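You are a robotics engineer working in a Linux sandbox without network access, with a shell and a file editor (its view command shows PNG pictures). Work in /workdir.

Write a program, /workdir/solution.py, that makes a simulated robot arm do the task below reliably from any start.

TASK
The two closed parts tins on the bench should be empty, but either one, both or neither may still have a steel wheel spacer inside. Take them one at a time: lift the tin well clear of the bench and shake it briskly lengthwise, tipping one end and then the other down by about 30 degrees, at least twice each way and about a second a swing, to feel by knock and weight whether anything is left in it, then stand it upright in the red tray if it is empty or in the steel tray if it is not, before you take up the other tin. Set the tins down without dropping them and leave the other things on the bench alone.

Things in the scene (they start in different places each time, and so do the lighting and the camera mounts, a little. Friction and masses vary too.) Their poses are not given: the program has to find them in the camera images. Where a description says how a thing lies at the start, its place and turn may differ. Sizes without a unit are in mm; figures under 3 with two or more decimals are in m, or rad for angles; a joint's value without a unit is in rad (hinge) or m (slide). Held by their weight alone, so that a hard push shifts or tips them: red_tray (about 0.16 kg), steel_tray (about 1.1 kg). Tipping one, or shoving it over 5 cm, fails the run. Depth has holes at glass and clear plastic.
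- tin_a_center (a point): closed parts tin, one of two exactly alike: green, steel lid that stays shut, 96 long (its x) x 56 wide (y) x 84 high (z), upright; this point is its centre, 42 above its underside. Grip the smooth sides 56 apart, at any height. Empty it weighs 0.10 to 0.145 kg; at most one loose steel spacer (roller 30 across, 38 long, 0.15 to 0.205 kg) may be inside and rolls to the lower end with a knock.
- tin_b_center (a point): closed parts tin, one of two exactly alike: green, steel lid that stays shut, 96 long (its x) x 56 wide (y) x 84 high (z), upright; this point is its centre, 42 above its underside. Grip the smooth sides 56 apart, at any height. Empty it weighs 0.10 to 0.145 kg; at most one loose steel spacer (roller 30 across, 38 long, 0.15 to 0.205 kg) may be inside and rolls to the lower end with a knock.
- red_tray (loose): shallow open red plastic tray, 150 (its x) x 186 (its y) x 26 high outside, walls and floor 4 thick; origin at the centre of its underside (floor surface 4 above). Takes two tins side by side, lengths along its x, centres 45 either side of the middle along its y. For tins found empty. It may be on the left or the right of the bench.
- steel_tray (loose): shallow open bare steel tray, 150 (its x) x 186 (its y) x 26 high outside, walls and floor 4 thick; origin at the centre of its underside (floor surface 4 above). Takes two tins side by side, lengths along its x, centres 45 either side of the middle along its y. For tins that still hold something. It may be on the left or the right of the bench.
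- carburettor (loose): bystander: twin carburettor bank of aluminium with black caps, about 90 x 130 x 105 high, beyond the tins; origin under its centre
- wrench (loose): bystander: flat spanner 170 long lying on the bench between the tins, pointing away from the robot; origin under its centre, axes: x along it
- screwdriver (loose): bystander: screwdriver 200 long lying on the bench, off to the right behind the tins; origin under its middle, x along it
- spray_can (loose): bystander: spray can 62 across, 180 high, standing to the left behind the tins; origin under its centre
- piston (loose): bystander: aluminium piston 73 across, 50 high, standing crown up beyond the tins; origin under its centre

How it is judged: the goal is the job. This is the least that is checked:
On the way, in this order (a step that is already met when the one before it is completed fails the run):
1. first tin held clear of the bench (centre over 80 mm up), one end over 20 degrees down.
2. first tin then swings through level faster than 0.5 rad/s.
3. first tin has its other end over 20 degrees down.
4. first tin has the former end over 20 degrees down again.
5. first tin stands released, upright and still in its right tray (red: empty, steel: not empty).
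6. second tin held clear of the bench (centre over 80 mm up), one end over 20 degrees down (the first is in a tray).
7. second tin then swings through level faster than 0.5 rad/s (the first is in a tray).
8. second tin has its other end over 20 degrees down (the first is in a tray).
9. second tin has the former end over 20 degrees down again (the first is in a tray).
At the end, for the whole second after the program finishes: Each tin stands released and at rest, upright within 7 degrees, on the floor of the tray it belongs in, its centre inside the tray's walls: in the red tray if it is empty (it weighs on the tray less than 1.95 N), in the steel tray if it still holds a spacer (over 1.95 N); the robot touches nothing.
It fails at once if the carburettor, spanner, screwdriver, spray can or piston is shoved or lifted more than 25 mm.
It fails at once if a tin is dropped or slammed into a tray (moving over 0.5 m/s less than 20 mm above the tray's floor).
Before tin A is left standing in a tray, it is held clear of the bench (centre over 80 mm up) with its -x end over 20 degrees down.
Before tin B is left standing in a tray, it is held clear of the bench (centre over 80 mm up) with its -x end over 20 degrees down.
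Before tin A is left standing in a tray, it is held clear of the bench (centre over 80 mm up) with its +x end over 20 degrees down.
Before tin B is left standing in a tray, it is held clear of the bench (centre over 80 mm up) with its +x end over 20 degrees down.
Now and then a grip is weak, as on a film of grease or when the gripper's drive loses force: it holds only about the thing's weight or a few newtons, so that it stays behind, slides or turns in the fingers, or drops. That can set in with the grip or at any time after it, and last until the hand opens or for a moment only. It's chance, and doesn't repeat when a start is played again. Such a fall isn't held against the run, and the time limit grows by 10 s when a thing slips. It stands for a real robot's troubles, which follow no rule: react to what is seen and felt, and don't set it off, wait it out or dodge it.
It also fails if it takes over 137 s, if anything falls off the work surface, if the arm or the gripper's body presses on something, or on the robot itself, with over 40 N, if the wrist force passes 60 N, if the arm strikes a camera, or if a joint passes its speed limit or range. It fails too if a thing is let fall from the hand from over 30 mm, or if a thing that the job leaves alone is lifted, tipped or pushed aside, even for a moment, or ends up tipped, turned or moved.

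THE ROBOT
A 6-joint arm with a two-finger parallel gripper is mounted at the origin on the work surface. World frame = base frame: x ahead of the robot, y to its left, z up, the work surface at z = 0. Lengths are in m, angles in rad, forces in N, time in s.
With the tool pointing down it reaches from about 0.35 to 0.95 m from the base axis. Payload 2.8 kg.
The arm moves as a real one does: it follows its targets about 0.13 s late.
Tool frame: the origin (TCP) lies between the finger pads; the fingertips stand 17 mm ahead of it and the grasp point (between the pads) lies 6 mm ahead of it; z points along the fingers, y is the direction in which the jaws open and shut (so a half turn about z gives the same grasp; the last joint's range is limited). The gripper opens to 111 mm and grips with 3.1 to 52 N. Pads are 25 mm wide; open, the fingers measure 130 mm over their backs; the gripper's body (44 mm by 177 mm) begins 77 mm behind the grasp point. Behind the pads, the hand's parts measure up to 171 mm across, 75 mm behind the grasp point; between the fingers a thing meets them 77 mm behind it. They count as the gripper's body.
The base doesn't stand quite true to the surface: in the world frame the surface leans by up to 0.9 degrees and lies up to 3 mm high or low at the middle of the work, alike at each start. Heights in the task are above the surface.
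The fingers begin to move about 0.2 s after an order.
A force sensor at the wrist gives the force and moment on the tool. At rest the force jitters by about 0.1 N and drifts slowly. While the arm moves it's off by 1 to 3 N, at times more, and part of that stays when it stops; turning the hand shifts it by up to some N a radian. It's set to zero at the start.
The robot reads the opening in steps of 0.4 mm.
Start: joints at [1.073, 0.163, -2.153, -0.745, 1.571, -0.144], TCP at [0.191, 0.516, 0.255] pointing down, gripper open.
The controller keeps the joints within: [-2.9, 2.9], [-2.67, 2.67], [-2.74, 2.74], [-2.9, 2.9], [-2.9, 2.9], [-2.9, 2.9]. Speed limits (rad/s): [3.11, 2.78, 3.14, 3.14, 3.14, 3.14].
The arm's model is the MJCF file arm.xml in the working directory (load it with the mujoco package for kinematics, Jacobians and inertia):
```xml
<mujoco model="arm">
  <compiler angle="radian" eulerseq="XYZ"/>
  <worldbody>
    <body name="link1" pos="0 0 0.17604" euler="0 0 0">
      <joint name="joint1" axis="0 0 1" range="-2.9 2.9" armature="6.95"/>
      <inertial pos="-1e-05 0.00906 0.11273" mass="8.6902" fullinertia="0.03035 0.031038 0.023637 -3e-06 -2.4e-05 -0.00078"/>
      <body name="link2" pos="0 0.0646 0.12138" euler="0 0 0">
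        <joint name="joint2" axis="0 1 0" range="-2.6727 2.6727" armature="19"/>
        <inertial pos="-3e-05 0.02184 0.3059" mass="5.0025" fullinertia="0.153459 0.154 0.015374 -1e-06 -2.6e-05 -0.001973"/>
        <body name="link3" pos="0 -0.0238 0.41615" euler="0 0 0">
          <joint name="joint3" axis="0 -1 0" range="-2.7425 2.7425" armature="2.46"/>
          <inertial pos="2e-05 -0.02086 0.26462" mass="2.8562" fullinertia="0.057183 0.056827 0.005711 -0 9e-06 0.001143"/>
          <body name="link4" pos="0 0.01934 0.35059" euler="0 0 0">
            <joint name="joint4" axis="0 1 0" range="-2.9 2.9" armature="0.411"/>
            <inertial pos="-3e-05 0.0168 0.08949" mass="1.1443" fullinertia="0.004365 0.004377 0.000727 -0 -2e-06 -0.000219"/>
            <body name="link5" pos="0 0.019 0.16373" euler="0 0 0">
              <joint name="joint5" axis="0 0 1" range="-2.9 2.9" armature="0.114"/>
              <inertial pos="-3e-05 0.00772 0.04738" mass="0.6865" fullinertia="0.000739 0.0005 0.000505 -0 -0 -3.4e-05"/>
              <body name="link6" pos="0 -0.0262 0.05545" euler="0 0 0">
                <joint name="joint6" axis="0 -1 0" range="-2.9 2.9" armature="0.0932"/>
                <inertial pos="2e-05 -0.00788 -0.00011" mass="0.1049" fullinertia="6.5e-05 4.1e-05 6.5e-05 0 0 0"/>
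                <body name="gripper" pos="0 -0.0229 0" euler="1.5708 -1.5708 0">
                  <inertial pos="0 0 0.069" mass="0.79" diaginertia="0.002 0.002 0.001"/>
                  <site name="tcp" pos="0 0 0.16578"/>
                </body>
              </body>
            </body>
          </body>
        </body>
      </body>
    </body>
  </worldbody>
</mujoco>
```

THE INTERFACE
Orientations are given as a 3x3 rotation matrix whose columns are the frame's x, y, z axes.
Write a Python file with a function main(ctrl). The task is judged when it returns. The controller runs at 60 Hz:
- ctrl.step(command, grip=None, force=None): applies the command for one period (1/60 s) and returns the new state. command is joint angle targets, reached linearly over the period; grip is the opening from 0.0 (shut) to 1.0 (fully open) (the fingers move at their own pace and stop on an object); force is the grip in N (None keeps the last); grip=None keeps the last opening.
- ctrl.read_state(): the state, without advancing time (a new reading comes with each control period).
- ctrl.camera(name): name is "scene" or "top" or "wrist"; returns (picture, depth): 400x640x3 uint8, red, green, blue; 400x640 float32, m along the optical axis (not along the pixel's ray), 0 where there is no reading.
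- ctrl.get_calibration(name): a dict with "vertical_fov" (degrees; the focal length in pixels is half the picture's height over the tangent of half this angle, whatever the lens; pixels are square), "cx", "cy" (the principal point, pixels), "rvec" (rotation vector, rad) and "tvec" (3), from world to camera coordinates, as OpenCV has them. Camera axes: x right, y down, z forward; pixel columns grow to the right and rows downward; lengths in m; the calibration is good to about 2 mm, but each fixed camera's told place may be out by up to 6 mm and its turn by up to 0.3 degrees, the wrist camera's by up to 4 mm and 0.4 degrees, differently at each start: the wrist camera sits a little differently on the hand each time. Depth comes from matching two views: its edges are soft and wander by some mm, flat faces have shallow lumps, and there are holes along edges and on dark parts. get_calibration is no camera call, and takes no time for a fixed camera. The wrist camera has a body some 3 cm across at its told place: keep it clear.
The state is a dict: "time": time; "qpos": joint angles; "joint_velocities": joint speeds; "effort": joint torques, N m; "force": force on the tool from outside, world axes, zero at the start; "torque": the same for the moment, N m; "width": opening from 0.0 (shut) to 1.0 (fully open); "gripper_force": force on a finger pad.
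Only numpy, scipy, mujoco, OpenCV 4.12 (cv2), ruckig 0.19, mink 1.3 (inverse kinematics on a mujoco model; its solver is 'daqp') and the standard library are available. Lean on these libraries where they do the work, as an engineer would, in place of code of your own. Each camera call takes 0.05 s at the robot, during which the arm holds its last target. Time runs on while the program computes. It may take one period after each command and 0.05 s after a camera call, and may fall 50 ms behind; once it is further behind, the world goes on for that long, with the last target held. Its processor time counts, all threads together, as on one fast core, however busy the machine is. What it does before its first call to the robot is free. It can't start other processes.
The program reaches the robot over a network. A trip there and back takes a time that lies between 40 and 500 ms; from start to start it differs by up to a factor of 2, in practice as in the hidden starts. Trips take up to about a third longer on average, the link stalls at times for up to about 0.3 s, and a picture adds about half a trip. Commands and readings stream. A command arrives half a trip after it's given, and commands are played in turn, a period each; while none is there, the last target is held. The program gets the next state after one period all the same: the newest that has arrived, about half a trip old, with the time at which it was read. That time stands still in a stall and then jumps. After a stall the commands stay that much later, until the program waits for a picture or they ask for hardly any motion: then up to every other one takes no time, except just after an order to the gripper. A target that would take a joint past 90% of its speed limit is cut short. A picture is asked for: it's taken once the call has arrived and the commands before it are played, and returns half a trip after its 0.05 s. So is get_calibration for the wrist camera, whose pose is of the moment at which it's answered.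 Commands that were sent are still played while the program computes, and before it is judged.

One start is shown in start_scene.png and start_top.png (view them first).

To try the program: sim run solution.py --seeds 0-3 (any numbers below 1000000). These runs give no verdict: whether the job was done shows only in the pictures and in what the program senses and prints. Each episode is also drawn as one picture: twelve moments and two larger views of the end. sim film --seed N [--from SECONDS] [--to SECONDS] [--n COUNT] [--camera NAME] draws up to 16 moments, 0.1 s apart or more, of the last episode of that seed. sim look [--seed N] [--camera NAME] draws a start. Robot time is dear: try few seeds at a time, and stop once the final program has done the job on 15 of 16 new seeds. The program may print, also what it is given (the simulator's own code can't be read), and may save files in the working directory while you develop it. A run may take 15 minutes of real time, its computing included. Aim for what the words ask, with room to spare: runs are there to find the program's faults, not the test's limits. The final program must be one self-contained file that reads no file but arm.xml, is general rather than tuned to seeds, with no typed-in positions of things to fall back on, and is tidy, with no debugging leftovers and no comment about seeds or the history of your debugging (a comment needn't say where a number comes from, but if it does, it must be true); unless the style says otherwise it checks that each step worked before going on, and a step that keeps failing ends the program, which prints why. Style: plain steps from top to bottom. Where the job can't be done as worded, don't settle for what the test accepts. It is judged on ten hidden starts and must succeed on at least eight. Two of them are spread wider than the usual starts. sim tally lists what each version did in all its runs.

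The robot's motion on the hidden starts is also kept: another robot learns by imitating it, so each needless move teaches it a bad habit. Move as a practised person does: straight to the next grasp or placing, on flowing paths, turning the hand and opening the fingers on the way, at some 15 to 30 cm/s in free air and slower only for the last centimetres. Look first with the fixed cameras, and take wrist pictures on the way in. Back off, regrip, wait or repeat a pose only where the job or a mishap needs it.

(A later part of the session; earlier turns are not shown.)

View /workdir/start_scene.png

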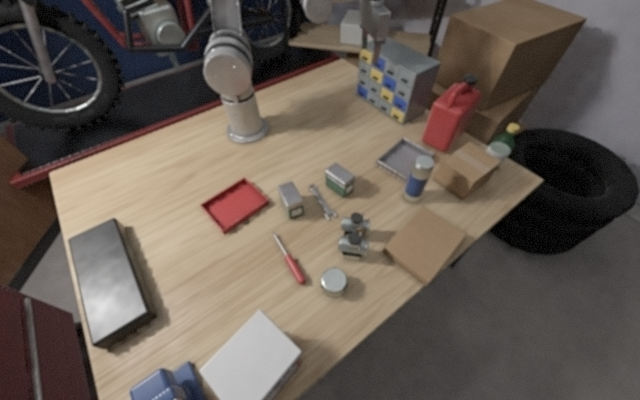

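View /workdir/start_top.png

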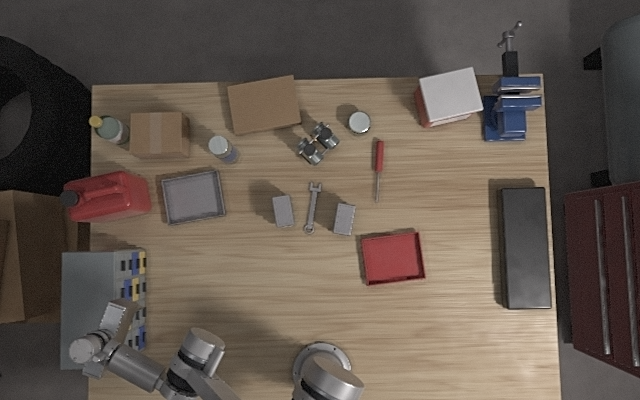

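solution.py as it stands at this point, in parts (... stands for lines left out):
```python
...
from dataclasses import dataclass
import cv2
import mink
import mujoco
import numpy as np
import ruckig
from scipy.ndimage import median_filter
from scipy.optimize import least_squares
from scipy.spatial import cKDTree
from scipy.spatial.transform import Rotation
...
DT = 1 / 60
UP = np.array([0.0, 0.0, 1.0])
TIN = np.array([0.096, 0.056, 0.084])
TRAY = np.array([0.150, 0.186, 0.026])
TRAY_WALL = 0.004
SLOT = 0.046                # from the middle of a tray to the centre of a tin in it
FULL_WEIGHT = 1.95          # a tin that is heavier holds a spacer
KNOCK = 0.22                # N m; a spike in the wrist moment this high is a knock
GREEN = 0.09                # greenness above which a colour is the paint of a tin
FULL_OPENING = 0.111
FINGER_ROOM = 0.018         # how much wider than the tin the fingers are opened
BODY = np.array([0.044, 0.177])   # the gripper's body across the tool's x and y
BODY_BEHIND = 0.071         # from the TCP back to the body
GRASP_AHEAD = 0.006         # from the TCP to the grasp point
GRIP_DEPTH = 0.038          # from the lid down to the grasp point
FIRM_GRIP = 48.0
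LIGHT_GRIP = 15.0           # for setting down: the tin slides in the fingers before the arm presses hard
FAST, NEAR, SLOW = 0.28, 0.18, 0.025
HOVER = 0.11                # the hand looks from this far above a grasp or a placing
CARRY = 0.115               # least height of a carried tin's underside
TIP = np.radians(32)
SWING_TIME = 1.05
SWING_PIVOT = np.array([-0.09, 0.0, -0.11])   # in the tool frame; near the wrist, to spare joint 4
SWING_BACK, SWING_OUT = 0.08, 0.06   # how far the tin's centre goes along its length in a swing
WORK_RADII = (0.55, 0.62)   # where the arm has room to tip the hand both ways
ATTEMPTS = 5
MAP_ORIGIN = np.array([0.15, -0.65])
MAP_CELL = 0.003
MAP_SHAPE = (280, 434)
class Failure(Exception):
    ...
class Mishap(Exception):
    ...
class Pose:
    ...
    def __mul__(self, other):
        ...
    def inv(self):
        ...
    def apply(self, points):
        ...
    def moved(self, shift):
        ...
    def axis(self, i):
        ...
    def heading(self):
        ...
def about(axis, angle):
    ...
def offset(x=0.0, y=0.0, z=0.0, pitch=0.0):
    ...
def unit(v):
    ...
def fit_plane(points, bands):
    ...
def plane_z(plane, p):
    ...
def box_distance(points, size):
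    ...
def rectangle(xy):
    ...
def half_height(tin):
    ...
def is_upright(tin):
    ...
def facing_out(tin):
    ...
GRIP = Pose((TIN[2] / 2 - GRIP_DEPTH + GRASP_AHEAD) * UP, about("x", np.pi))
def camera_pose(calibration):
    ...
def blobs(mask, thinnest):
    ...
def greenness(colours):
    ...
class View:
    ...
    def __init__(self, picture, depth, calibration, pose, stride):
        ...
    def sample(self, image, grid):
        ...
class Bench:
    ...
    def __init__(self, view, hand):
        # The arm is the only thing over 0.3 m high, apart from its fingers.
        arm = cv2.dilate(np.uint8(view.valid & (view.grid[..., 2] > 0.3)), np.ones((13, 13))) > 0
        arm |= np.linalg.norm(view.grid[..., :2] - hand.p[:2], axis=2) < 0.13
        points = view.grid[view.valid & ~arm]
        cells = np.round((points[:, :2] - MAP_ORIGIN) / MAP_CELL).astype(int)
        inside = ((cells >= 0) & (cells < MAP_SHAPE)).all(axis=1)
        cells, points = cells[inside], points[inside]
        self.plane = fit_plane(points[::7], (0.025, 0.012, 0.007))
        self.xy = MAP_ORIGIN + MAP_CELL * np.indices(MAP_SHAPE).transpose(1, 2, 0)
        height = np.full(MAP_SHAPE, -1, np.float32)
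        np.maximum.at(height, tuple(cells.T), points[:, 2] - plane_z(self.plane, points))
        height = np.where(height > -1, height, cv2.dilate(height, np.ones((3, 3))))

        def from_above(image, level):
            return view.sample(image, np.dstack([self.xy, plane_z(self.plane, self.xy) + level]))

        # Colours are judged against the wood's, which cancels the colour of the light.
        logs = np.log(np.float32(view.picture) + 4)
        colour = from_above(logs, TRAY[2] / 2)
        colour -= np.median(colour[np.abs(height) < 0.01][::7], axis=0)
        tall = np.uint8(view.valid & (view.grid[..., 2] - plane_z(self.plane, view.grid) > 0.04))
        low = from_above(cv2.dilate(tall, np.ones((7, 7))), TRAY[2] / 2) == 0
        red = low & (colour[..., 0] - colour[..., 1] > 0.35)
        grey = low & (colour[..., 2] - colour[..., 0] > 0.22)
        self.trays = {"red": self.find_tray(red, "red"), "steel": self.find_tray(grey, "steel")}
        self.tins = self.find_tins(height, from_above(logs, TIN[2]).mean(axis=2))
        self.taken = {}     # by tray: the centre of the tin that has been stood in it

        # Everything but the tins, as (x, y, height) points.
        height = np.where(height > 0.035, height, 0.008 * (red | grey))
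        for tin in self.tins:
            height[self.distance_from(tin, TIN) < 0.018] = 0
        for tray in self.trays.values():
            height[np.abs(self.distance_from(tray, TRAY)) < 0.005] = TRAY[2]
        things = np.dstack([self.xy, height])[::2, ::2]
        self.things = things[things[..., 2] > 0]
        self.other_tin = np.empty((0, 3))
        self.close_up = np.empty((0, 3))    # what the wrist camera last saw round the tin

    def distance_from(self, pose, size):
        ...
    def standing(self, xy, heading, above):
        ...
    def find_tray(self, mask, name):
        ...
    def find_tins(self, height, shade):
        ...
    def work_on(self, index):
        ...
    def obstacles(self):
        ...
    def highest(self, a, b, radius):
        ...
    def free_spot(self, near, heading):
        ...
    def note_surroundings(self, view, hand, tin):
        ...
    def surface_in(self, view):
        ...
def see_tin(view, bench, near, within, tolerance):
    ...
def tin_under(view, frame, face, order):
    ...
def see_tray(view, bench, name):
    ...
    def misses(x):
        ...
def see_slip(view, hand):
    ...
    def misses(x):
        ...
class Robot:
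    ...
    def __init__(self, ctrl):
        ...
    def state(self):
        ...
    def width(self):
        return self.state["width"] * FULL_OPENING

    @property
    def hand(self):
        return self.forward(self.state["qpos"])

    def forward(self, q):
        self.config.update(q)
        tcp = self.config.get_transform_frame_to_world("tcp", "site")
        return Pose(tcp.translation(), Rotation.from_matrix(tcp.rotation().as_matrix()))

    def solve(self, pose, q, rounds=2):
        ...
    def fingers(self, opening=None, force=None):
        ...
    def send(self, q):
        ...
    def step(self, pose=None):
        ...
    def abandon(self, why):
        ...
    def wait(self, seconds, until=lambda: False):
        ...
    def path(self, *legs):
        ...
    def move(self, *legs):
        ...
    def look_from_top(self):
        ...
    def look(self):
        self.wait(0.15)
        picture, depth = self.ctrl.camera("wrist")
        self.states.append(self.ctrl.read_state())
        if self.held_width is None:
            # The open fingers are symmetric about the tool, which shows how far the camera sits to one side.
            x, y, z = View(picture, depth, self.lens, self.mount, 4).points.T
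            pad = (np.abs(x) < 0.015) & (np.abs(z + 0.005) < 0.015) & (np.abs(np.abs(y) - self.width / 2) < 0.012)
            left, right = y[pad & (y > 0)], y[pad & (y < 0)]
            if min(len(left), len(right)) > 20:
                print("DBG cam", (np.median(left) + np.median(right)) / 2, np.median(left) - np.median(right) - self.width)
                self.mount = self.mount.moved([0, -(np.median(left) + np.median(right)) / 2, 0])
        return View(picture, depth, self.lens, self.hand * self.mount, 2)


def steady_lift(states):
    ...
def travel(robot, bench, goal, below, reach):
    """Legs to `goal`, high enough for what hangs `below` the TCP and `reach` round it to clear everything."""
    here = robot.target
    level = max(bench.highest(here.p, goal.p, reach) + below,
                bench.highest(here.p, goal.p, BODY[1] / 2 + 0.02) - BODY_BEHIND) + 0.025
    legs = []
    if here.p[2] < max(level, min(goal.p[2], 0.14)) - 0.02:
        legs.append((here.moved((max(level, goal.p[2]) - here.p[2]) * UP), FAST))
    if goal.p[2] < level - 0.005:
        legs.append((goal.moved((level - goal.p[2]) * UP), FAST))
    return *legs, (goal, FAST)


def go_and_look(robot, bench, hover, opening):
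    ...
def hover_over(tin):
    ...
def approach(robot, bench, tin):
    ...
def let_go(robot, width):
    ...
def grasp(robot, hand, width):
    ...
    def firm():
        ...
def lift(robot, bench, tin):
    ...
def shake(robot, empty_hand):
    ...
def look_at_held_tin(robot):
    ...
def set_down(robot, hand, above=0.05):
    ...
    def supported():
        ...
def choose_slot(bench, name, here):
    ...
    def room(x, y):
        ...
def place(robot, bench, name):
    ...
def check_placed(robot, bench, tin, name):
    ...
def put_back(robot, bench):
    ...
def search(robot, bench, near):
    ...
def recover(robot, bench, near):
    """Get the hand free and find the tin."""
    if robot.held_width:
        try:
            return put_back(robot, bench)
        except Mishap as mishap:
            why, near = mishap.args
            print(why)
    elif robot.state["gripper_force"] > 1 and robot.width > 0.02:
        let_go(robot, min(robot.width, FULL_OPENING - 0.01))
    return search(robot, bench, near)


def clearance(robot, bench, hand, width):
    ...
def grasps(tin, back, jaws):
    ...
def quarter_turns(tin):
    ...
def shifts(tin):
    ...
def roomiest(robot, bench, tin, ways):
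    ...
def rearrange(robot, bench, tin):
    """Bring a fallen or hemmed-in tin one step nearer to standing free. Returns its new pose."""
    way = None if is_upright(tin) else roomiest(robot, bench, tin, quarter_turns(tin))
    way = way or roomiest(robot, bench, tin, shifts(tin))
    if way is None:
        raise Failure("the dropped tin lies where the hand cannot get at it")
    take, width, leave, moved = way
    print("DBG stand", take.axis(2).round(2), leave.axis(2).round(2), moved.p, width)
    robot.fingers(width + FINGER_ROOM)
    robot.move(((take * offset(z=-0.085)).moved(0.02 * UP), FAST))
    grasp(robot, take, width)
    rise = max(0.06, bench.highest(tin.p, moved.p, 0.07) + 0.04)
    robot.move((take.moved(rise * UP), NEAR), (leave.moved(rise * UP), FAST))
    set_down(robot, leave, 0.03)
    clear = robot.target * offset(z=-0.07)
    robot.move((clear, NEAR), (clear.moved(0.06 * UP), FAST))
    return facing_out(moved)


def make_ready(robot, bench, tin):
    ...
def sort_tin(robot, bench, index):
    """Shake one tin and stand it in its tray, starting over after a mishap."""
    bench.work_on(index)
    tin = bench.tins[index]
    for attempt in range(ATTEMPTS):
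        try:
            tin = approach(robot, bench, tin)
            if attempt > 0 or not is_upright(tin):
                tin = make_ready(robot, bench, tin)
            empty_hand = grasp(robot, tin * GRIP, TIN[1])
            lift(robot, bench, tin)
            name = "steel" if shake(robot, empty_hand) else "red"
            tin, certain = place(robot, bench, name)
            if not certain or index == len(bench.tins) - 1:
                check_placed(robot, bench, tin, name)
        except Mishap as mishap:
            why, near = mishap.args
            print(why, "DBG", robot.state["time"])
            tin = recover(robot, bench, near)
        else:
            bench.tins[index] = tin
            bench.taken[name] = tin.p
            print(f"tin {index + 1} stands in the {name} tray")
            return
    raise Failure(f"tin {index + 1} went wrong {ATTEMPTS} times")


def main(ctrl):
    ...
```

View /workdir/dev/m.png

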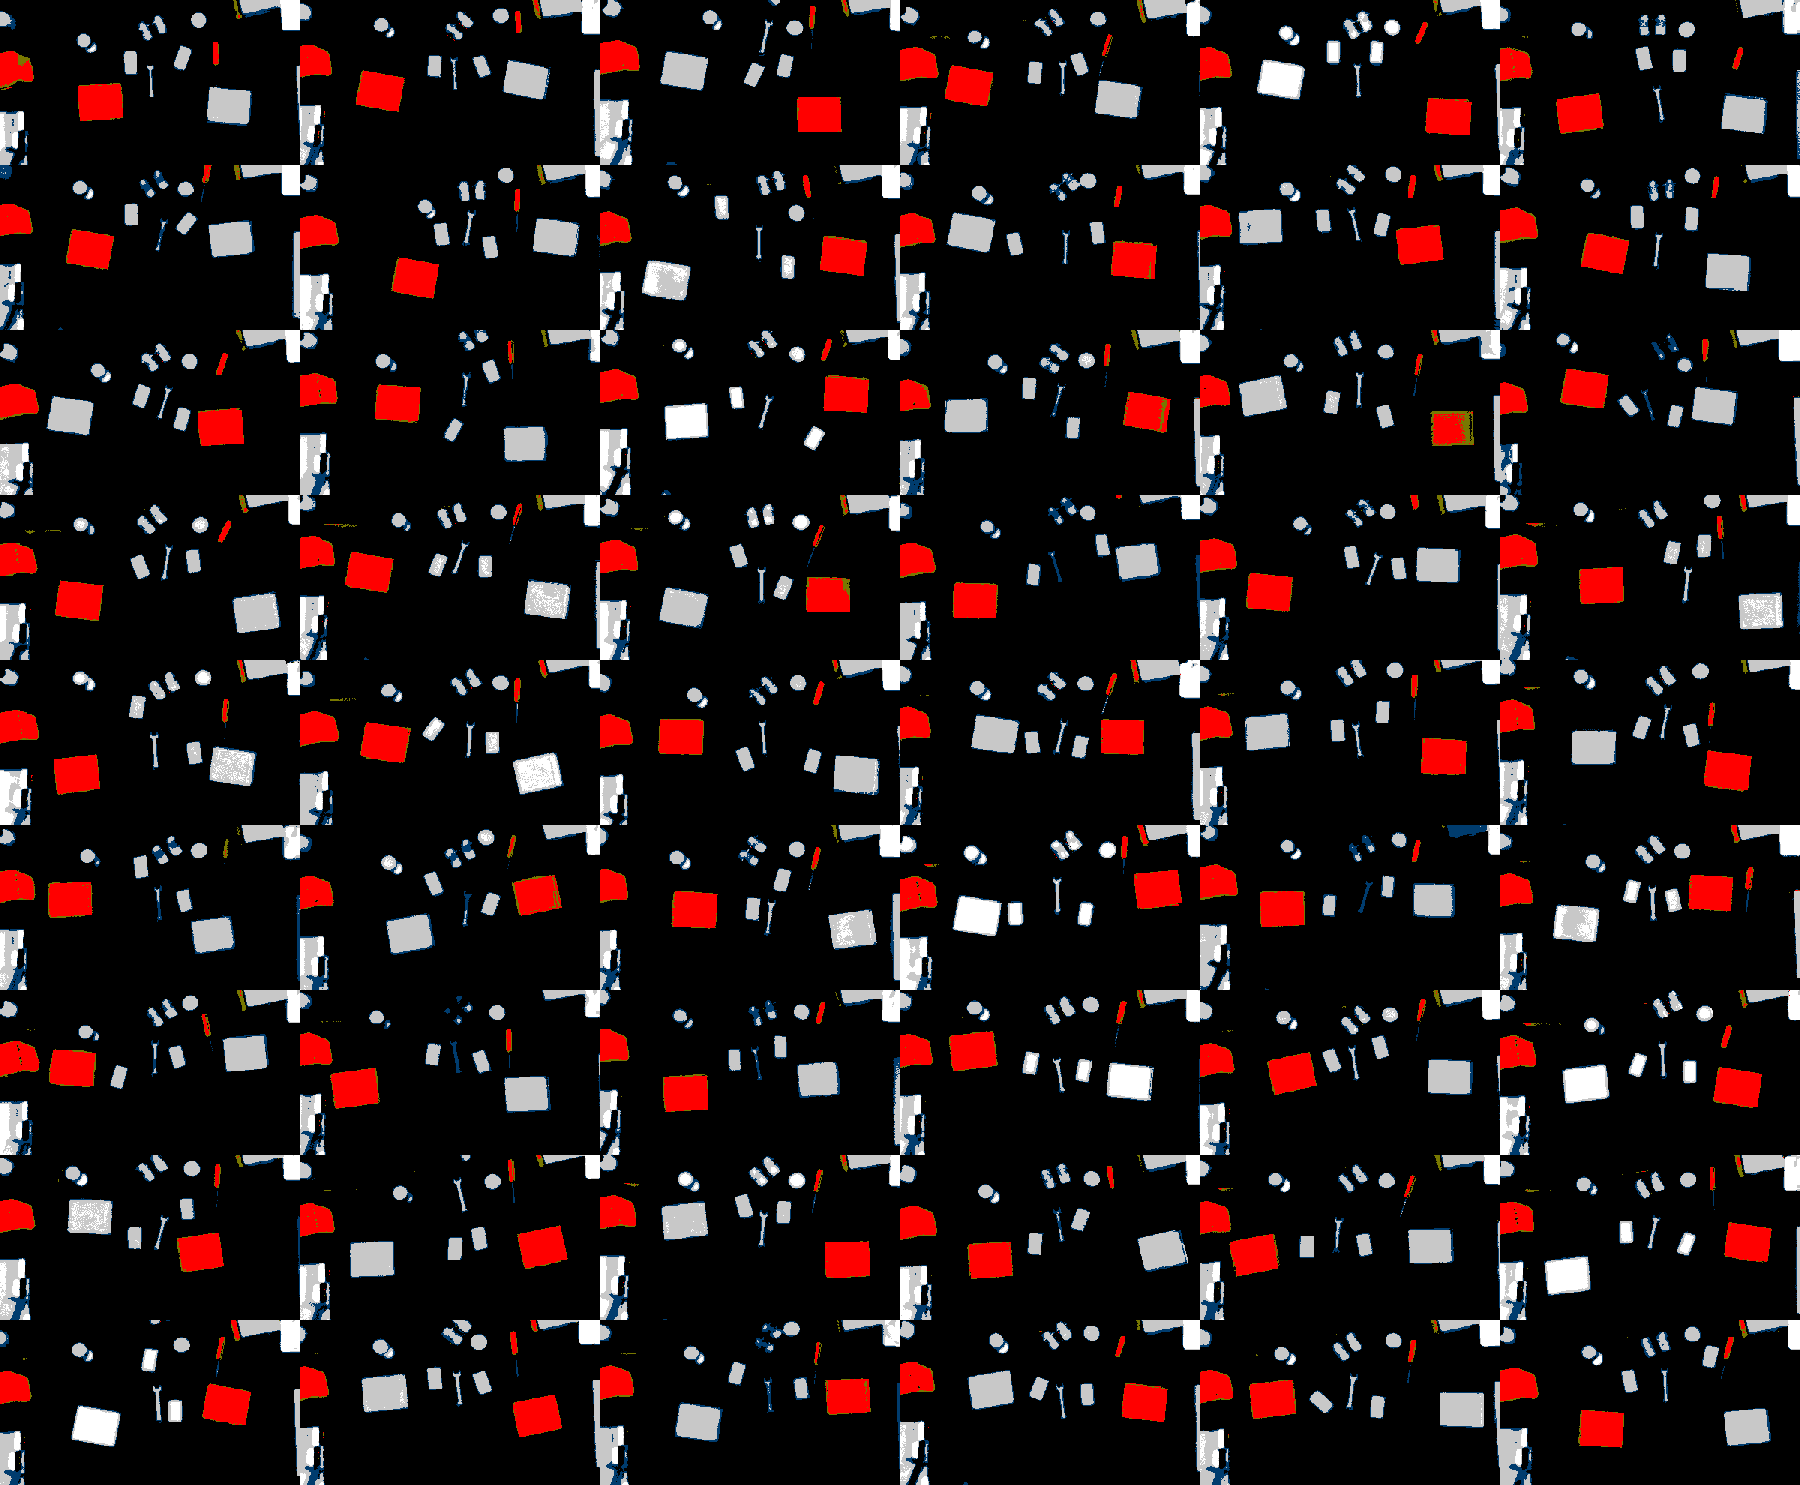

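```bash
cd /workdir; python - <<'E'
import re
s=open('solution.py').read()
def rep(a,b):
    global s
    assert s.count(a)==1,(s.count(a),a); s=s.replace(a,b)
rep("colour[..., 1] > 0.35","colour[..., 1] > 0.22"); rep("colour[..., 0] > 0.22","colour[..., 0] > 0.15")
rep("max(level, min(goal.p[2], 0.14)) - 0.02","max(level, min(goal.p[2], 0.14)) - 0.01")
rep('''        self.states.append(self.ctrl.read_state())
''','''        self.states.append(self.ctrl.read_state())
        if not self.at_rest():      # the link has stalled, and this reading is older than the picture
            self.wait(0.6, self.at_rest)
''')
rep('''    def forward(self, q):''','''    def at_rest(self):
        return np.abs(self.state["joint_velocities"]).max() < 0.05

    def forward(self, q):''')
rep('''    grasp(robot, take, width)
''','''    grasp(robot, take, width)
    robot.least_force = 0.0     # the tin is about to be set down anyway
''')
open('dev/dbg.py','w').write(s)
rep('print(why, "DBG", robot.state["time"])','print(why)')
s=''.join(l for l in s.splitlines(True) if 'DBG' not in l)
open('solution.py','w').write(s)
E
cat solution.py; awk 'length>120{print FILENAME": "FNR}' solution.py
```

```text
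"""Shake two closed tins, one at a time, and sort them into trays by what is felt inside.

A tin's frame is at its centre, with x along its length and z towards its lid. A tray's frame is
at the centre of its underside. Units are m, rad, N and s.
"""
from dataclasses import dataclass

import cv2
import mink
import mujoco
import numpy as np
import ruckig
from scipy.ndimage import median_filter
from scipy.optimize import least_squares
from scipy.spatial import cKDTree
from scipy.spatial.transform import Rotation

cv2.setNumThreads(1)

DT = 1 / 60
UP = np.array([0.0, 0.0, 1.0])

TIN = np.array([0.096, 0.056, 0.084])
TRAY = np.array([0.150, 0.186, 0.026])
TRAY_WALL = 0.004
SLOT = 0.046                # from the middle of a tray to the centre of a tin in it
FULL_WEIGHT = 1.95          # a tin that is heavier holds a spacer
KNOCK = 0.22                # N m; a spike in the wrist moment this high is a knock
GREEN = 0.09                # greenness above which a colour is the paint of a tin

FULL_OPENING = 0.111
FINGER_ROOM = 0.018         # how much wider than the tin the fingers are opened
BODY = np.array([0.044, 0.177])   # the gripper's body across the tool's x and y
BODY_BEHIND = 0.071         # from the TCP back to the body
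GRASP_AHEAD = 0.006         # from the TCP to the grasp point
GRIP_DEPTH = 0.038          # from the lid down to the grasp point
FIRM_GRIP = 48.0
LIGHT_GRIP = 15.0           # for setting down: the tin slides in the fingers before the arm presses hard

FAST, NEAR, SLOW = 0.28, 0.18, 0.025
HOVER = 0.11                # the hand looks from this far above a grasp or a placing
CARRY = 0.115               # least height of a carried tin's underside
TIP = np.radians(32)
SWING_TIME = 1.05
SWING_PIVOT = np.array([-0.09, 0.0, -0.11])   # in the tool frame; near the wrist, to spare joint 4
SWING_BACK, SWING_OUT = 0.08, 0.06   # how far the tin's centre goes along its length in a swing
WORK_RADII = (0.55, 0.62)   # where the arm has room to tip the hand both ways
ATTEMPTS = 5

MAP_ORIGIN = np.array([0.15, -0.65])
MAP_CELL = 0.003
MAP_SHAPE = (280, 434)


class Failure(Exception):
    """The job cannot go on."""


class Mishap(Exception):
    """A step went wrong; the tin has to be found and gripped again."""


# ---------------------------------------------------------------- geometry

@dataclass
class Pose:
    p: np.ndarray
    r: Rotation

    def __mul__(self, other):
        return Pose(self.p + self.r.apply(other.p), self.r * other.r)

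    def inv(self):
        return Pose(-self.r.inv().apply(self.p), self.r.inv())

    def apply(self, points):
        return points @ self.r.as_matrix().T + self.p

    def moved(self, shift):
        return Pose(self.p + shift, self.r)

    def axis(self, i):
        return self.r.as_matrix()[:, i]

    @property
    def heading(self):
        return np.arctan2(self.axis(0)[1], self.axis(0)[0])


def about(axis, angle):
    return Rotation.from_euler(axis, angle)


def offset(x=0.0, y=0.0, z=0.0, pitch=0.0):
    return Pose(np.array([x, y, z]), about("y", pitch))


def unit(v):
    return v / np.linalg.norm(v, axis=-1, keepdims=True).clip(1e-12)


def fit_plane(points, bands):
    """Coefficients of z = a x + b y + c, refitted to the points within each band in turn."""
    a = np.c_[points[:, :2], np.ones(len(points))]
    plane = np.array([0, 0, np.median(points[:, 2])])
    for band in bands:
        near = np.abs(a @ plane - points[:, 2]) < band
        plane = np.linalg.lstsq(a[near], points[near, 2], rcond=None)[0]
    return plane


def plane_z(plane, p):
    return p[..., :2] @ plane[:2] + plane[2]


def box_distance(points, size):
    """Signed distance from the surface of a box about the origin, along the nearest face's normal."""
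    return (np.abs(points) - size / 2).max(axis=-1)


def rectangle(xy):
    """Centre, heading of the long side and (long, short) sides of the least rectangle round the points."""
    centre, sides, degrees = cv2.minAreaRect(np.float32(xy * 1000))
    heading = np.radians(degrees + 90 * (sides[1] > sides[0]))
    return np.array(centre) / 1000, (heading + np.pi / 2) % np.pi - np.pi / 2, np.sort(sides)[::-1] / 1000


def half_height(tin):
    return np.abs(tin.r.as_matrix()[2]) @ TIN / 2


def is_upright(tin):
    """Lid uppermost, though it may lean on something."""
    return tin.axis(2)[2] > 0.8


def facing_out(tin):
    """The same tin, with its x axis towards the end that is further from the robot."""
    return tin if tin.axis(0)[:2] @ tin.p[:2] > 0 else Pose(tin.p, tin.r * about("z", np.pi))


# The hand as seen from the tin that it holds from above.
GRIP = Pose((TIN[2] / 2 - GRIP_DEPTH + GRASP_AHEAD) * UP, about("x", np.pi))


# ---------------------------------------------------------------- seeing

def camera_pose(calibration):
    return Pose(np.array(calibration["tvec"], float), Rotation.from_rotvec(calibration["rvec"])).inv()


def blobs(mask, thinnest):
    kernel = cv2.getStructuringElement(cv2.MORPH_ELLIPSE, (thinnest, thinnest))
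    count, labels = cv2.connectedComponents(cv2.morphologyEx(np.uint8(mask), cv2.MORPH_OPEN, kernel))
    return [labels == i for i in range(1, count)]


def greenness(colours):
    logs = np.log(np.float32(colours) + 4)
    return logs[..., 1] - (logs[..., 0] + logs[..., 2]) / 2


class View:
    """A picture, and a world point for every `stride`-th pixel of it."""

    def __init__(self, picture, depth, calibration, pose, stride):
        self.picture, self.pose = picture, pose
        self.focal = depth.shape[0] / 2 / np.tan(np.radians(calibration["vertical_fov"]) / 2)
        self.centre = np.array([calibration["cx"], calibration["cy"]])
        v, u = np.indices(depth.shape)[:, ::stride, ::stride]
        z = cv2.medianBlur(depth, 3)[v, u]
        self.valid = z > 0
        self.grid = pose.apply(np.dstack([(np.dstack([u, v]) - self.centre) / self.focal * z[..., None], z]))
        self.colours = picture[v, u]
        self.points = self.grid[self.valid]

    def sample(self, image, grid):
        """What an image from this camera shows at each world point of a grid."""
        local = self.pose.inv().apply(grid)
        pixel = local[..., :2] / local[..., 2:] * self.focal + self.centre
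        return cv2.remap(image, np.float32(pixel), None, cv2.INTER_LINEAR)


class Bench:
    """The bench as the top camera saw it at the start, and where the tins have got to since."""

    def __init__(self, view, hand):
        # The arm is the only thing over 0.3 m high, apart from its fingers.
        arm = cv2.dilate(np.uint8(view.valid & (view.grid[..., 2] > 0.3)), np.ones((13, 13))) > 0
        arm |= np.linalg.norm(view.grid[..., :2] - hand.p[:2], axis=2) < 0.13
        points = view.grid[view.valid & ~arm]
        cells = np.round((points[:, :2] - MAP_ORIGIN) / MAP_CELL).astype(int)
        inside = ((cells >= 0) & (cells < MAP_SHAPE)).all(axis=1)
        cells, points = cells[inside], points[inside]
        self.plane = fit_plane(points[::7], (0.025, 0.012, 0.007))
        self.xy = MAP_ORIGIN + MAP_CELL * np.indices(MAP_SHAPE).transpose(1, 2, 0)
        height = np.full(MAP_SHAPE, -1, np.float32)
        np.maximum.at(height, tuple(cells.T), points[:, 2] - plane_z(self.plane, points))
        height = np.where(height > -1, height, cv2.dilate(height, np.ones((3, 3))))

        def from_above(image, level):
            return view.sample(image, np.dstack([self.xy, plane_z(self.plane, self.xy) + level]))

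        # Colours are judged against the wood's, which cancels the colour of the light.
        logs = np.log(np.float32(view.picture) + 4)
        colour = from_above(logs, TRAY[2] / 2)
        colour -= np.median(colour[np.abs(height) < 0.01][::7], axis=0)
        tall = np.uint8(view.valid & (view.grid[..., 2] - plane_z(self.plane, view.grid) > 0.04))
        low = from_above(cv2.dilate(tall, np.ones((7, 7))), TRAY[2] / 2) == 0
        red = low & (colour[..., 0] - colour[..., 1] > 0.22)
        grey = low & (colour[..., 2] - colour[..., 0] > 0.15)
        self.trays = {"red": self.find_tray(red, "red"), "steel": self.find_tray(grey, "steel")}
        self.tins = self.find_tins(height, from_above(logs, TIN[2]).mean(axis=2))
        self.taken = {}     # by tray: the centre of the tin that has been stood in it

        # Everything but the tins, as (x, y, height) points.
        height = np.where(height > 0.035, height, 0.008 * (red | grey))
        for tin in self.tins:
            height[self.distance_from(tin, TIN) < 0.018] = 0
        for tray in self.trays.values():
            height[np.abs(self.distance_from(tray, TRAY)) < 0.005] = TRAY[2]
        things = np.dstack([self.xy, height])[::2, ::2]
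        self.things = things[things[..., 2] > 0]
        self.other_tin = np.empty((0, 3))
        self.close_up = np.empty((0, 3))    # what the wrist camera last saw round the tin

    def distance_from(self, pose, size):
        return box_distance((self.xy - pose.p[:2]) @ pose.r.as_matrix()[:2, :2], size[:2])

    def standing(self, xy, heading, above):
        return Pose(np.r_[xy, plane_z(self.plane, xy) + above], about("z", heading))

    def find_tray(self, mask, name):
        found = []
        for blob in blobs(mask, 9):
            xy, heading, sides = rectangle(self.xy[blob])
            misfit = np.abs(sides - TRAY[[1, 0]]).sum() + 0.1 * (1 - blob.sum() * MAP_CELL ** 2 / sides.prod())
            found.append((misfit, facing_out(self.standing(xy, heading + np.pi / 2, 0))))
        misfit, tray = min(found, key=lambda f: f[0], default=(np.inf, None))
        if misfit > 0.06:
            raise Failure(f"the {name} tray is not to be seen")
        return tray

    def find_tins(self, height, shade):
        """The two things most like a plain lid of the right size and height, the left one first."""
        found = []
        for blob in blobs(height > 0.06, 5):
            xy, heading, sides = rectangle(self.xy[blob])
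            tin = self.standing(xy, heading, TIN[2] / 2)
            if np.abs(sides - TIN[:2]).max() < 0.04:
                lid = self.distance_from(tin, TIN) < -0.012
                misfit = (np.abs(sides - TIN[:2]).sum() + 2 * abs(np.median(height[lid]) - TIN[2])
                          + 0.15 * shade[lid].std())
                found.append((misfit, tin))
        found.sort(key=lambda f: f[0])
        if len(found) < 2:
            raise Failure("two tins are not to be seen")
        return sorted((tin for _, tin in found[:2]), key=lambda tin: -tin.p[1])

    def work_on(self, index):
        """Count the tin that is not being worked on among the obstacles."""
        lid = np.mgrid[-0.5:0.5:9j, -0.5:0.5:6j, 0.5:0.5:1j].reshape(3, -1).T * TIN
        self.other_tin = self.tins[1 - index].apply(lid)

    @property
    def obstacles(self):
        return np.vstack([self.things, self.other_tin])

    def highest(self, a, b, radius):
        """Height of the tallest thing within `radius` of the line from a to b, seen from above."""
        things, line = self.obstacles, (b - a)[:2]
        away = things[:, :2] - a[:2]
        along = (away @ line / max(line @ line, 1e-9)).clip(0, 1)
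        return things[np.linalg.norm(away - along[:, None] * line, axis=1) < radius, 2].max(initial=0)

    def free_spot(self, near, heading):
        """A bare place close to `near` where the hand can be tipped, with nothing tall along the heading."""
        spots = near[:2] + np.mgrid[-0.4:0.4:81j, -0.3:0.3:61j].reshape(2, -1).T
        radii = np.linalg.norm(spots, axis=1)
        spots = spots[(radii >= WORK_RADII[0]) & (radii <= WORK_RADII[1])]
        things = self.obstacles
        swing = np.outer([-SWING_BACK, 0, SWING_OUT], [np.cos(heading), np.sin(heading)])
        room = cKDTree(things[:, :2]).query(spots)[0].clip(max=0.07)
        room += cKDTree(things[things[:, 2] > CARRY, :2]).query(spots[:, None] + swing)[0].min(axis=1).clip(max=0.1)
        return spots[np.argmax(room - 0.3 * np.linalg.norm(spots - near[:2], axis=1))]

    def note_surroundings(self, view, hand, tin):
        """Keep the points of a wrist picture that belong to neither bench, hand nor tin, nor to a blurred edge."""
        z = np.float32(view.grid[..., 2])
        sharp = cv2.morphologyEx(z, cv2.MORPH_GRADIENT, np.ones((3, 3))) < 0.008
        points = view.grid[view.valid & sharp & (z - plane_z(self.surface_in(view), view.grid) > 0.012)]
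        self.close_up = points[(hand.inv().apply(points)[:, 2] > 0.035)
                               & (box_distance(tin.inv().apply(points), TIN) > 0.006)][::3]

    def surface_in(self, view):
        """The plane of the bench top as a wrist picture shows it."""
        points = view.points[::11]
        bare = np.abs(points[:, 2] - plane_z(self.plane, points)) < 0.025
        for tray in self.trays.values():
            bare &= box_distance(tray.inv().apply(points)[:, :2], TRAY[:2]) > 0.02
        if bare.sum() < 100:
            return self.plane
        return fit_plane(points[bare], (0.008, 0.004, 0.002))


def see_tin(view, bench, near, within, tolerance):
    """The pose of the tin near a place, from whichever of its faces is uppermost; None if there is none."""
    height = view.grid[..., 2] - plane_z(bench.surface_in(view), view.grid)
    smooth = cv2.blur(view.grid, (3, 3))
    normals = unit(np.cross(*(np.roll(smooth, 2, axis) - np.roll(smooth, -2, axis) for axis in (0, 1))))
    raised = view.valid & (height > 0.04) & (height < 0.125)
    best, best_misfit = None, tolerance
    for blob in blobs(raised & (np.abs(normals[..., 2]) > 0.8), 7):
        plane = fit_plane(view.grid[blob], (np.inf, 0.003))
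        face = (cv2.dilate(np.uint8(blob), np.ones((11, 11))) > 0) & view.valid
        face &= np.abs(view.grid[..., 2] - plane_z(plane, view.grid)) < 0.003
        face = max(blobs(face, 5), key=np.sum, default=blob)
        normal = unit(np.r_[-plane[:2], 1])
        frame = Pose(view.grid[blob].mean(axis=0), Rotation.align_vectors(normal, UP)[0])
        xy, heading, sides = rectangle(frame.inv().apply(view.grid[face])[:, :2])
        frame = frame * Pose(np.r_[xy, 0], about("z", heading))
        if normal[2] > np.cos(np.radians(3)):
            frame.r = about("z", frame.heading)
        is_other_tin = np.linalg.norm(bench.other_tin.mean(axis=0)[:2] - frame.p[:2]) < 0.035
        if is_other_tin or np.linalg.norm(frame.p[:2] - near[:2]) > within:
            continue
        for long, short, thick in ((0, 1, 2), (0, 2, 1), (2, 1, 0)):
            rise = np.median(height[blob]) - TIN[thick]
            misfit = np.abs(sides - TIN[[long, short]]).sum() + abs(rise) * (0.3 if rise > 0 else 1)
            if misfit < best_misfit:
                best, best_misfit = tin_under(view, frame, face, (long, short, thick)), misfit
    return best


def tin_under(view, frame, face, order):
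    """The tin whose axes `order` lie along the axes of a face's frame, with its lid where the face is not green."""
    axes = np.empty((3, 3))
    axes[:, order] = frame.r.as_matrix()
< truncated lines 339-572 >
...turn seen


def let_go(robot, width):
    robot.held_width = None
    robot.fingers(width + FINGER_ROOM)
    if not robot.wait(2.5, lambda: robot.width > width + 0.008):
        raise Failure("the fingers do not open")


def grasp(robot, hand, width):
    """Slide the open fingers round the tin and shut them. Returns the force reading of the empty hand."""
    untouched = robot.state["force"]
    for pose in robot.path((hand * offset(z=-0.055), FAST), (hand, NEAR)):
        robot.step(pose)
        if np.linalg.norm(robot.state["force"] - untouched) > 15:
            robot.abandon("the fingers have run into something")
    robot.wait(0.1)

    def firm():
        return robot.state["gripper_force"] > FIRM_GRIP / 2

    for _ in range(2):
        robot.fingers(0.0, FIRM_GRIP)
        robot.wait(2.5, lambda: firm() or robot.width < width + 0.002)
        robot.wait(0.4, firm)
        if abs(robot.width - width) > 0.006:
            break
        if firm():
            robot.held_width, robot.least_force = width, FIRM_GRIP / 3
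            return steady_lift([s for s in robot.states if s["width"] * FULL_OPENING > width + 0.008][-35:])
        print("the grip is weak; gripping again")
        let_go(robot, width)
    raise Mishap("the fingers have no firm hold of the tin", hand.p)


def lift(robot, bench, tin):
    """Raise the tin over a bare part of the bench, where it can swing freely."""
    bearing = np.arctan2(tin.p[1], tin.p[0])
    heading = np.clip(tin.heading, bearing - 0.7, bearing + 0.7)
    aloft = bench.standing(bench.free_spot(tin.p, heading), heading, TIN[2] / 2)
    back, out = (aloft * offset(-SWING_BACK)).p, (aloft * offset(SWING_OUT)).p
    on_the_way = bench.highest(tin.p, aloft.p, 0.06) + 0.03
    rise = max(CARRY, on_the_way,
               bench.highest(back, aloft.p, 0.07) + 0.07,      # the tin dips as it swings back
               bench.highest(aloft.p, out, 0.08) + 0.025,
               bench.highest(back, out, 0.12) - 0.035)         # the gripper's body is wider, but higher
    robot.move((robot.target.moved(max(0.05, on_the_way) * UP), NEAR), (aloft.moved(rise * UP) * GRIP, FAST))


def shake(robot, empty_hand):
    """Heft the tin, tip each end down twice, and say whether it holds a spacer."""
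    since = len(robot.states)
    robot.wait(0.4)
    pivot = robot.target * offset(*SWING_PIVOT)
    hand = pivot.inv() * robot.target
    ends = [0, TIP, -TIP, TIP, -TIP, 0]
    for a, b in zip(ends, ends[1:]):
        periods = round(SWING_TIME * np.sqrt(abs(b - a) / (2 * TIP)) / DT)
        for phase in np.linspace(0, np.pi, periods + 1)[1:]:
            robot.step(pivot * offset(pitch=a + (b - a) * (1 - np.cos(phase)) / 2) * hand)

    states = list({s["time"]: s for s in robot.states[since:]}.values())
    weight = empty_hand - steady_lift(states)
    moment = np.array([s["torque"] @ pivot.axis(1) for s in states])
    knock = np.abs(moment - median_filter(moment, 7, mode="nearest")).max()
    # A knock can fall between two readings, so it only settles a weight that is near the limit.
    full = weight + (0.25 if knock > KNOCK else -0.25) > FULL_WEIGHT
    print(f"weight {weight:.2f} N, sharpest knock {knock:.2f} N m: {'not empty' if full else 'empty'}")
    return full


def look_at_held_tin(robot):
    view = robot.look()
    slip = see_slip(view, robot.hand)
    if slip is None:
        robot.held_width = None
        raise Mishap("the tin is no longer in the hand", robot.hand.p)
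    return view, slip


def set_down(robot, hand, above=0.05):
    """Lower the hand to where the tin stands, feel for the support and let go. Says whether it was felt there."""
    hanging = steady_lift(robot.states[-40:])

    def supported():
        return np.median([s["force"][2] for s in robot.states[-10:]]) > hanging + 0.8

    robot.least_force = 0.0
    easing = list(np.geomspace(FIRM_GRIP, LIGHT_GRIP, 24))   # a sudden change jolts the tin loose
    for pose in robot.path((hand.moved(above * UP), FAST), (hand.moved(0.009 * UP), NEAR), (hand.moved(-0.0005 * UP), SLOW)):
        if easing:
            robot.fingers(force=easing.pop(0))
        robot.step(pose)
    for _ in range(5):
        robot.wait(1.2, lambda: robot.hand.p[2] < hand.p[2] + 0.003 or robot.state["force"][2] > hanging + 8)
        felt = robot.wait(0.4, supported)
        if felt:
            break
        robot.move((robot.target.moved(-0.0015 * UP), SLOW))
    early = robot.hand.p[2] > hand.p[2] + 0.007
    let_go(robot, robot.held_width)
    return felt and not early


def choose_slot(bench, name, here):
    """Where in a tray the next tin goes, in the tray's frame, with room for the gripper's body."""
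    tray = bench.trays[name]
    things = tray.inv().apply(bench.things[bench.things[:, 2] > 0.115])[:, :2]

    def room(x, y):
        return box_distance(things - [x, y], BODY).min(initial=0.025)

    if name in bench.taken:
        first = tray.inv().apply(bench.taken[name])[1]
        slots = [(x, first - np.sign(first) * gap) for gap in (2 * SLOT, 0.086, 0.081) for x in (0, -0.012, 0.012)]
        x, y = max(slots, key=lambda slot: room(*slot))
    else:
        # Take the nearer side, and move up if the hand will be short of room on the other.
        side = 1 if (here - tray.p) @ tray.axis(1) > 0 else -1
        x, y = 0, side * (SLOT if room(0, -side * SLOT) >= 0.025 else SLOT + 0.007)
    return offset(x, y, TRAY_WALL + TIN[2] / 2)


def place(robot, bench, name):
    """Carry the tin to a free slot of the tray and stand it there. Returns its pose and whether that is certain."""
    slot = choose_slot(bench, name, robot.target.p)
    hover = (bench.trays[name] * slot * GRIP).moved(HOVER * UP)
    robot.move(*travel(robot, bench, hover, GRIP.p[2] + TIN[2] / 2, 0.07))
    view, slip = look_at_held_tin(robot)
    if slip.r.magnitude() > np.radians(6) or abs(slip.p[2]) > 0.006:
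        raise Mishap("the tin has shifted in the fingers", robot.hand.p)
    tray = see_tray(view, bench, name)
    bench.trays[name], tin = tray, tray * slot
    return tin, set_down(robot, (tin * GRIP).moved(-slip.p[2] * UP))


def check_placed(robot, bench, tin, name):
    """Rise from the tin and make sure that it stands on the tray's floor."""
    seen = see_tin(go_and_look(robot, bench, hover_over(tin), TIN[1] + FINGER_ROOM), bench, tin.p, 0.06, 0.022)
    if (seen is None or seen.axis(2)[2] < np.cos(np.radians(5)) or abs(seen.p[2] - tin.p[2]) > 0.008
            or np.linalg.norm((seen.p - tin.p)[:2]) > 0.02):
        raise Mishap(f"the tin does not stand in its place in the {name} tray", tin.p)


# ---------------------------------------------------------------- after a mishap

def put_back(robot, bench):
    """Stand a tin that sits badly in the fingers on a bare part of the bench. Returns its pose."""
    robot.least_force = 0.0
    spot = bench.free_spot(robot.target.p, robot.target.heading)
    tin = facing_out(bench.standing(spot, robot.target.heading, TIN[2] / 2))
    robot.move(*travel(robot, bench, (tin * GRIP).moved(CARRY * UP), 0.085, 0.07))
    view, slip = look_at_held_tin(robot)
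    # Tip the hand to level the tin, as far as the arm allows; the bench presses it flat the rest of the way.
    pitch = slip.r.as_rotvec()[1]
    tin.p[2] = plane_z(bench.surface_in(view), spot) + TIN[2] / 2
    hand = tin * offset(pitch=-np.clip(pitch, -0.7, 0.3)) * offset(z=-slip.p[2]) * GRIP
    set_down(robot, hand, 0.07)
    return tin


def search(robot, bench, near):
    """Look down from higher up for a tin that was lost near a place."""
    outward = unit(near * [1, 1, 0])
    for shift in (0.0, 0.13, -0.13):
        radius = np.clip(near @ outward + shift, 0.4, 0.8)
        hover = Pose(radius * outward + 0.24 * UP, about("z", np.arctan2(near[1], near[0])) * GRIP.r)
        tin = see_tin(go_and_look(robot, bench, hover, FULL_OPENING), bench, near, 0.35, 0.035)
        if tin is not None:
            return tin
    raise Failure("the tin cannot be found again")


def recover(robot, bench, near):
    """Get the hand free and find the tin."""
    if robot.held_width:
        try:
            return put_back(robot, bench)
        except Mishap as mishap:
            why, near = mishap.args
            print(why)
    elif robot.state["gripper_force"] > 1 and robot.width > 0.02:
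        let_go(robot, min(robot.width, FULL_OPENING - 0.01))
    return search(robot, bench, near)


def clearance(robot, bench, hand, width):
    """The least room under the hand, camera and wrist; negative also if out of reach or the fingers are blocked."""
    q = robot.q
    for share in np.linspace(0.2, 1, 5):
        turn = Rotation.from_rotvec(share * (hand.r * robot.target.r.inv()).as_rotvec())
        q = robot.solve(Pose(robot.target.p + share * (hand.p - robot.target.p), turn * robot.target.r), q, 3)
    reached = robot.forward(q)
    if np.linalg.norm(reached.p - hand.p) > 0.001 or (reached.r.inv() * hand.r).magnitude() > 0.01:
        return -1.0
    balls = [(robot.config.data.body(name).xpos.copy(), 0.07) for name in ("link4", "link5", "link6")]
    balls += [(hand.apply(robot.mount.p), 0.03)]
    balls += [(hand.apply(np.array([0, y, -0.09])), 0.03) for y in np.linspace(-0.07, 0.07, 5)]
    # The fingers work in narrow gaps, which only the wrist camera sees well enough.
    x, y, z = hand.inv().apply(bench.close_up).T
    flare = 0.02 * (-z / 0.05).clip(0, 1) ** 2
    if ((np.abs(x) < 0.017) & (np.abs(y) < (width + FINGER_ROOM) / 2 + 0.014 + flare) & (z < 0.021)).sum() > 3:
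        return -1.0
    return min(p[2] - radius - bench.highest(p, p, radius + 0.015) for p, radius in balls)


def grasps(tin, back, jaws):
    """The two hand poses that come at a tin from the direction `back` and shut along `jaws`."""
    centre = tin.p + max(0.012, np.abs(back @ tin.r.as_matrix()) @ TIN / 2 - 0.045) * back
    return [Pose(centre, Rotation.from_matrix(np.c_[np.cross(back, y), y, -back])) for y in (jaws, -jaws)]


def quarter_turns(tin):
    """Ways to turn a fallen tin towards upright by gripping it aslant, as (hand, width, turn of the tin)."""
    jaw = 0 if abs(tin.axis(1)[2]) > 0.7 else 1
    jaws = tin.axis(jaw)
    for new_up in [tin.axis(2)] if abs(tin.axis(2)[2]) < 0.7 else [tin.axis(0), -tin.axis(0)]:
        old_up = np.cross(jaws, new_up)
        old_up *= np.sign(old_up[2])
        turn = Rotation.align_vectors([UP, jaws * [1, 1, 0]], [new_up, jaws], [np.inf, 1])[0]
        for lean in np.radians([45, 30, 60, 18, 70]):
            for hand in grasps(tin, np.cos(lean) * old_up + np.sin(lean) * new_up, jaws):
                for swivel in (0.0, 0.9, -0.9):
                    yield hand, TIN[jaw], about("z", swivel) * turn


def shifts(tin):
    """Ways to move a hemmed-in tin as it lies, turned to suit the next grasp, as (hand, width, turn of the tin)."""
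    upper = np.argmax(np.abs(tin.r.as_matrix()[2]))
    up = tin.axis(upper) * np.sign(tin.axis(upper)[2])
    radial = tin.axis(1 if upper == 0 else 0)
    swivel = np.arctan2(tin.p[1], tin.p[0]) - np.arctan2(radial[1], radial[0]) + (np.pi / 2) * (tin.axis(2)[2] < -0.7)
    turn = about("z", (swivel + np.pi / 2) % np.pi - np.pi / 2) * Rotation.align_vectors(UP, up)[0]
    for jaw in {0, 1, 2} - {upper}:
        for hand in grasps(tin, up, tin.axis(jaw)):
            for along in (0.0, 0.018, -0.018):
                yield hand * offset(along), TIN[jaw], turn


def roomiest(robot, bench, tin, ways):
    """Of the ways to rearrange a tin, the best that has room both to take it and to leave it; None if none has."""
    spot = bench.free_spot(tin.p, np.arctan2(tin.p[1], tin.p[0]))
    best, best_score = None, -np.inf
    for take, width, turn in ways:
        moved = Pose(np.r_[spot, 0.0], turn * tin.r)
        moved.p[2] = tin.p[2] - half_height(tin) + half_height(moved)
        leave = moved * tin.inv() * take
        effort = 0.005 * ((take.r * robot.target.r.inv()).magnitude() + turn.magnitude())
        room = 0.025
        for hand in (take, leave):
            if room > 0 and room - effort > best_score:
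                room = min(room, clearance(robot, bench, hand, width))
        if room > 0 and room - effort > best_score:
            best, best_score = (take, width, leave, moved), room - effort
    return best


def rearrange(robot, bench, tin):
    """Bring a fallen or hemmed-in tin one step nearer to standing free. Returns its new pose."""
    way = None if is_upright(tin) else roomiest(robot, bench, tin, quarter_turns(tin))
    way = way or roomiest(robot, bench, tin, shifts(tin))
    if way is None:
        raise Failure("the dropped tin lies where the hand cannot get at it")
    take, width, leave, moved = way
    robot.fingers(width + FINGER_ROOM)
    robot.move(((take * offset(z=-0.085)).moved(0.02 * UP), FAST))
    grasp(robot, take, width)
    robot.least_force = 0.0     # the tin is about to be set down anyway
    rise = max(0.06, bench.highest(tin.p, moved.p, 0.07) + 0.04)
    robot.move((take.moved(rise * UP), NEAR), (leave.moved(rise * UP), FAST))
    set_down(robot, leave, 0.03)
    clear = robot.target * offset(z=-0.07)
    robot.move((clear, NEAR), (clear.moved(0.06 * UP), FAST))
    return facing_out(moved)


def make_ready(robot, bench, tin):
    """See to it that the tin stands upright with room for the fingers. Returns its pose."""
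    for _ in range(5):
        if is_upright(tin) and clearance(robot, bench, tin * GRIP, TIN[1]) > 0:
            return tin
        tin = approach(robot, bench, rearrange(robot, bench, tin))
    raise Failure("the dropped tin cannot be stood up")


# ---------------------------------------------------------------- the job

def sort_tin(robot, bench, index):
    """Shake one tin and stand it in its tray, starting over after a mishap."""
    bench.work_on(index)
    tin = bench.tins[index]
    for attempt in range(ATTEMPTS):
        try:
            tin = approach(robot, bench, tin)
            if attempt > 0 or not is_upright(tin):
                tin = make_ready(robot, bench, tin)
            empty_hand = grasp(robot, tin * GRIP, TIN[1])
            lift(robot, bench, tin)
            name = "steel" if shake(robot, empty_hand) else "red"
            tin, certain = place(robot, bench, name)
            if not certain or index == len(bench.tins) - 1:
                check_placed(robot, bench, tin, name)
        except Mishap as mishap:
            why, near = mishap.args
            print(why)
            tin = recover(robot, bench, near)
        else:
            bench.tins[index] = tin
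            bench.taken[name] = tin.p
            print(f"tin {index + 1} stands in the {name} tray")
            return
    raise Failure(f"tin {index + 1} went wrong {ATTEMPTS} times")


def main(ctrl):
    robot = Robot(ctrl)
    try:
        bench = Bench(robot.look_from_top(), robot.hand)
        for index in range(len(bench.tins)):
            sort_tin(robot, bench, index)
    except Failure as failure:
        print(f"stopped: {failure}")
solution.py: 662
```

```bash
cd /workdir; python - <<'E'
s=open('solution.py').read()
def rep(a,b):
    global s
    assert s.count(a)==1,(s.count(a),a); s=s.replace(a,b)
rep('''    for pose in robot.path((hand.moved(above * UP), FAST), (hand.moved(0.009 * UP), NEAR), (hand.moved(-0.0005 * UP), SLOW)):
''','''    stages = ((above, FAST), (0.009, NEAR), (-0.0005, SLOW))
    for pose in robot.path(*((hand.moved(gap * UP), speed) for gap, speed in stages)):
''')
rep('"""A step went wrong; the tin has to be found and gripped again."""','"""A step went wrong and the tin has to be gripped again. Arguments: why, and near which point."""')
rep("# how far the tin's centre goes along its length in a swing","# the tin's centre swings no further than this along its length")
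rep("# The arm is the only thing over 0.3 m high, apart from its fingers.","# Leave out the arm: whatever is over 0.3 m high, and the fingers below that.")
open('solution.py','w').write(s)
E
sim run solution.py --seeds 100-107
```

```text
seed 100: ran (38.2 s, 0.11 s of it while the program computed)
  peaks (forces smoothed over 0.04 s; joint_speed as a share of its limit): {'wrist_N': 24.42, 'joint_speed': 0.83}
  printed:
    weight 1.69 N, sharpest knock 0.12 N m: empty
    tin 1 stands in the red tray
    weight 3.14 N, sharpest knock 1.32 N m: not empty
    tin 2 stands in the steel tray
seed 101: ran (45.78 s, 0.11 s of it while the program computed)
  peaks (forces smoothed over 0.04 s; joint_speed as a share of its limit): {'wrist_N': 20.85, 'joint_speed': 0.82}
  printed:
    the grip has gone weak
    weight 1.29 N, sharpest knock 0.11 N m: empty
    tin 1 stands in the red tray
    weight 3.05 N, sharpest knock 2.92 N m: not empty
    tin 2 stands in the steel tray
seed 102: ran (35.21 s, 0.11 s of it while the program computed)
  peaks (forces smoothed over 0.04 s; joint_speed as a share of its limit): {'wrist_N': 12.53, 'joint_speed': 0.79}
  printed:
    weight 3.52 N, sharpest knock 3.32 N m: not empty
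    tin 1 stands in the steel tray
    weight 3.31 N, sharpest knock 2.01 N m: not empty
    tin 2 stands in the steel tray
seed 103: ran (38.11 s, 0.12 s of it while the program computed)
  peaks (forces smoothed over 0.04 s; joint_speed as a share of its limit): {'wrist_N': 8.37, 'joint_speed': 0.75}
  printed:
    weight 3.14 N, sharpest knock 4.25 N m: not empty
    tin 1 stands in the steel tray
    weight 3.44 N, sharpest knock 0.80 N m: not empty
    tin 2 stands in the steel tray
seed 104: ran (36.2 s, 0.1 s of it while the program computed)
  peaks (forces smoothed over 0.04 s; joint_speed as a share of its limit): {'wrist_N': 14.49, 'joint_speed': 0.79}
  printed:
    weight 2.91 N, sharpest knock 2.88 N m: not empty
    tin 1 stands in the steel tray
    weight 3.00 N, sharpest knock 0.95 N m: not empty
    tin 2 stands in the steel tray
seed 105: ran (34.73 s, 0.11 s of it while the program computed)
  peaks (forces smoothed over 0.04 s; joint_speed as a share of its limit): {'wrist_N': 10.08, 'joint_speed': 0.79}
  printed:
    weight 1.50 N, sharpest knock 0.17 N m: empty
    tin 1 stands in the red tray
    weight 3.08 N, sharpest knock 3.75 N m: not empty
    tin 2 stands in the steel tray
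seed 106: ran (38.71 s, 0.1 s of it while the program computed)
  peaks (forces smoothed over 0.04 s; joint_speed as a share of its limit): {'wrist_N': 29.98, 'joint_speed': 0.83}
  printed:
    weight 3.14 N, sharpest knock 3.17 N m: not empty
    tin 1 stands in the steel tray
    weight 3.11 N, sharpest knock 3.82 N m: not empty
    tin 2 stands in the steel tray
seed 107: ran (38.27 s, 0.12 s of it while the program computed)
  peaks (forces smoothed over 0.04 s; joint_speed as a share of its limit): {'wrist_N': 14.17, 'joint_speed': 0.82}
  printed:
    weight 1.22 N, sharpest knock 0.11 N m: empty
    tin 1 stands in the red tray
    weight 1.41 N, sharpest knock 0.14 N m: empty
    tin 2 stands in the red tray
seed 100 drawn, picture: /workdir/pics/film_40_100.png
seed 101 drawn, picture: /workdir/pics/film_40_101.png
seed 102 drawn, picture: /workdir/pics/film_40_102.png
seed 103 drawn, picture: /workdir/pics/film_40_103.png
seed 104 drawn, picture: /workdir/pics/film_40_104.png
seed 105 drawn, picture: /workdir/pics/film_40_105.png
seed 106 drawn, picture: /workdir/pics/film_40_106.png
seed 107 drawn, picture: /workdir/pics/film_40_107.png
8 run
```

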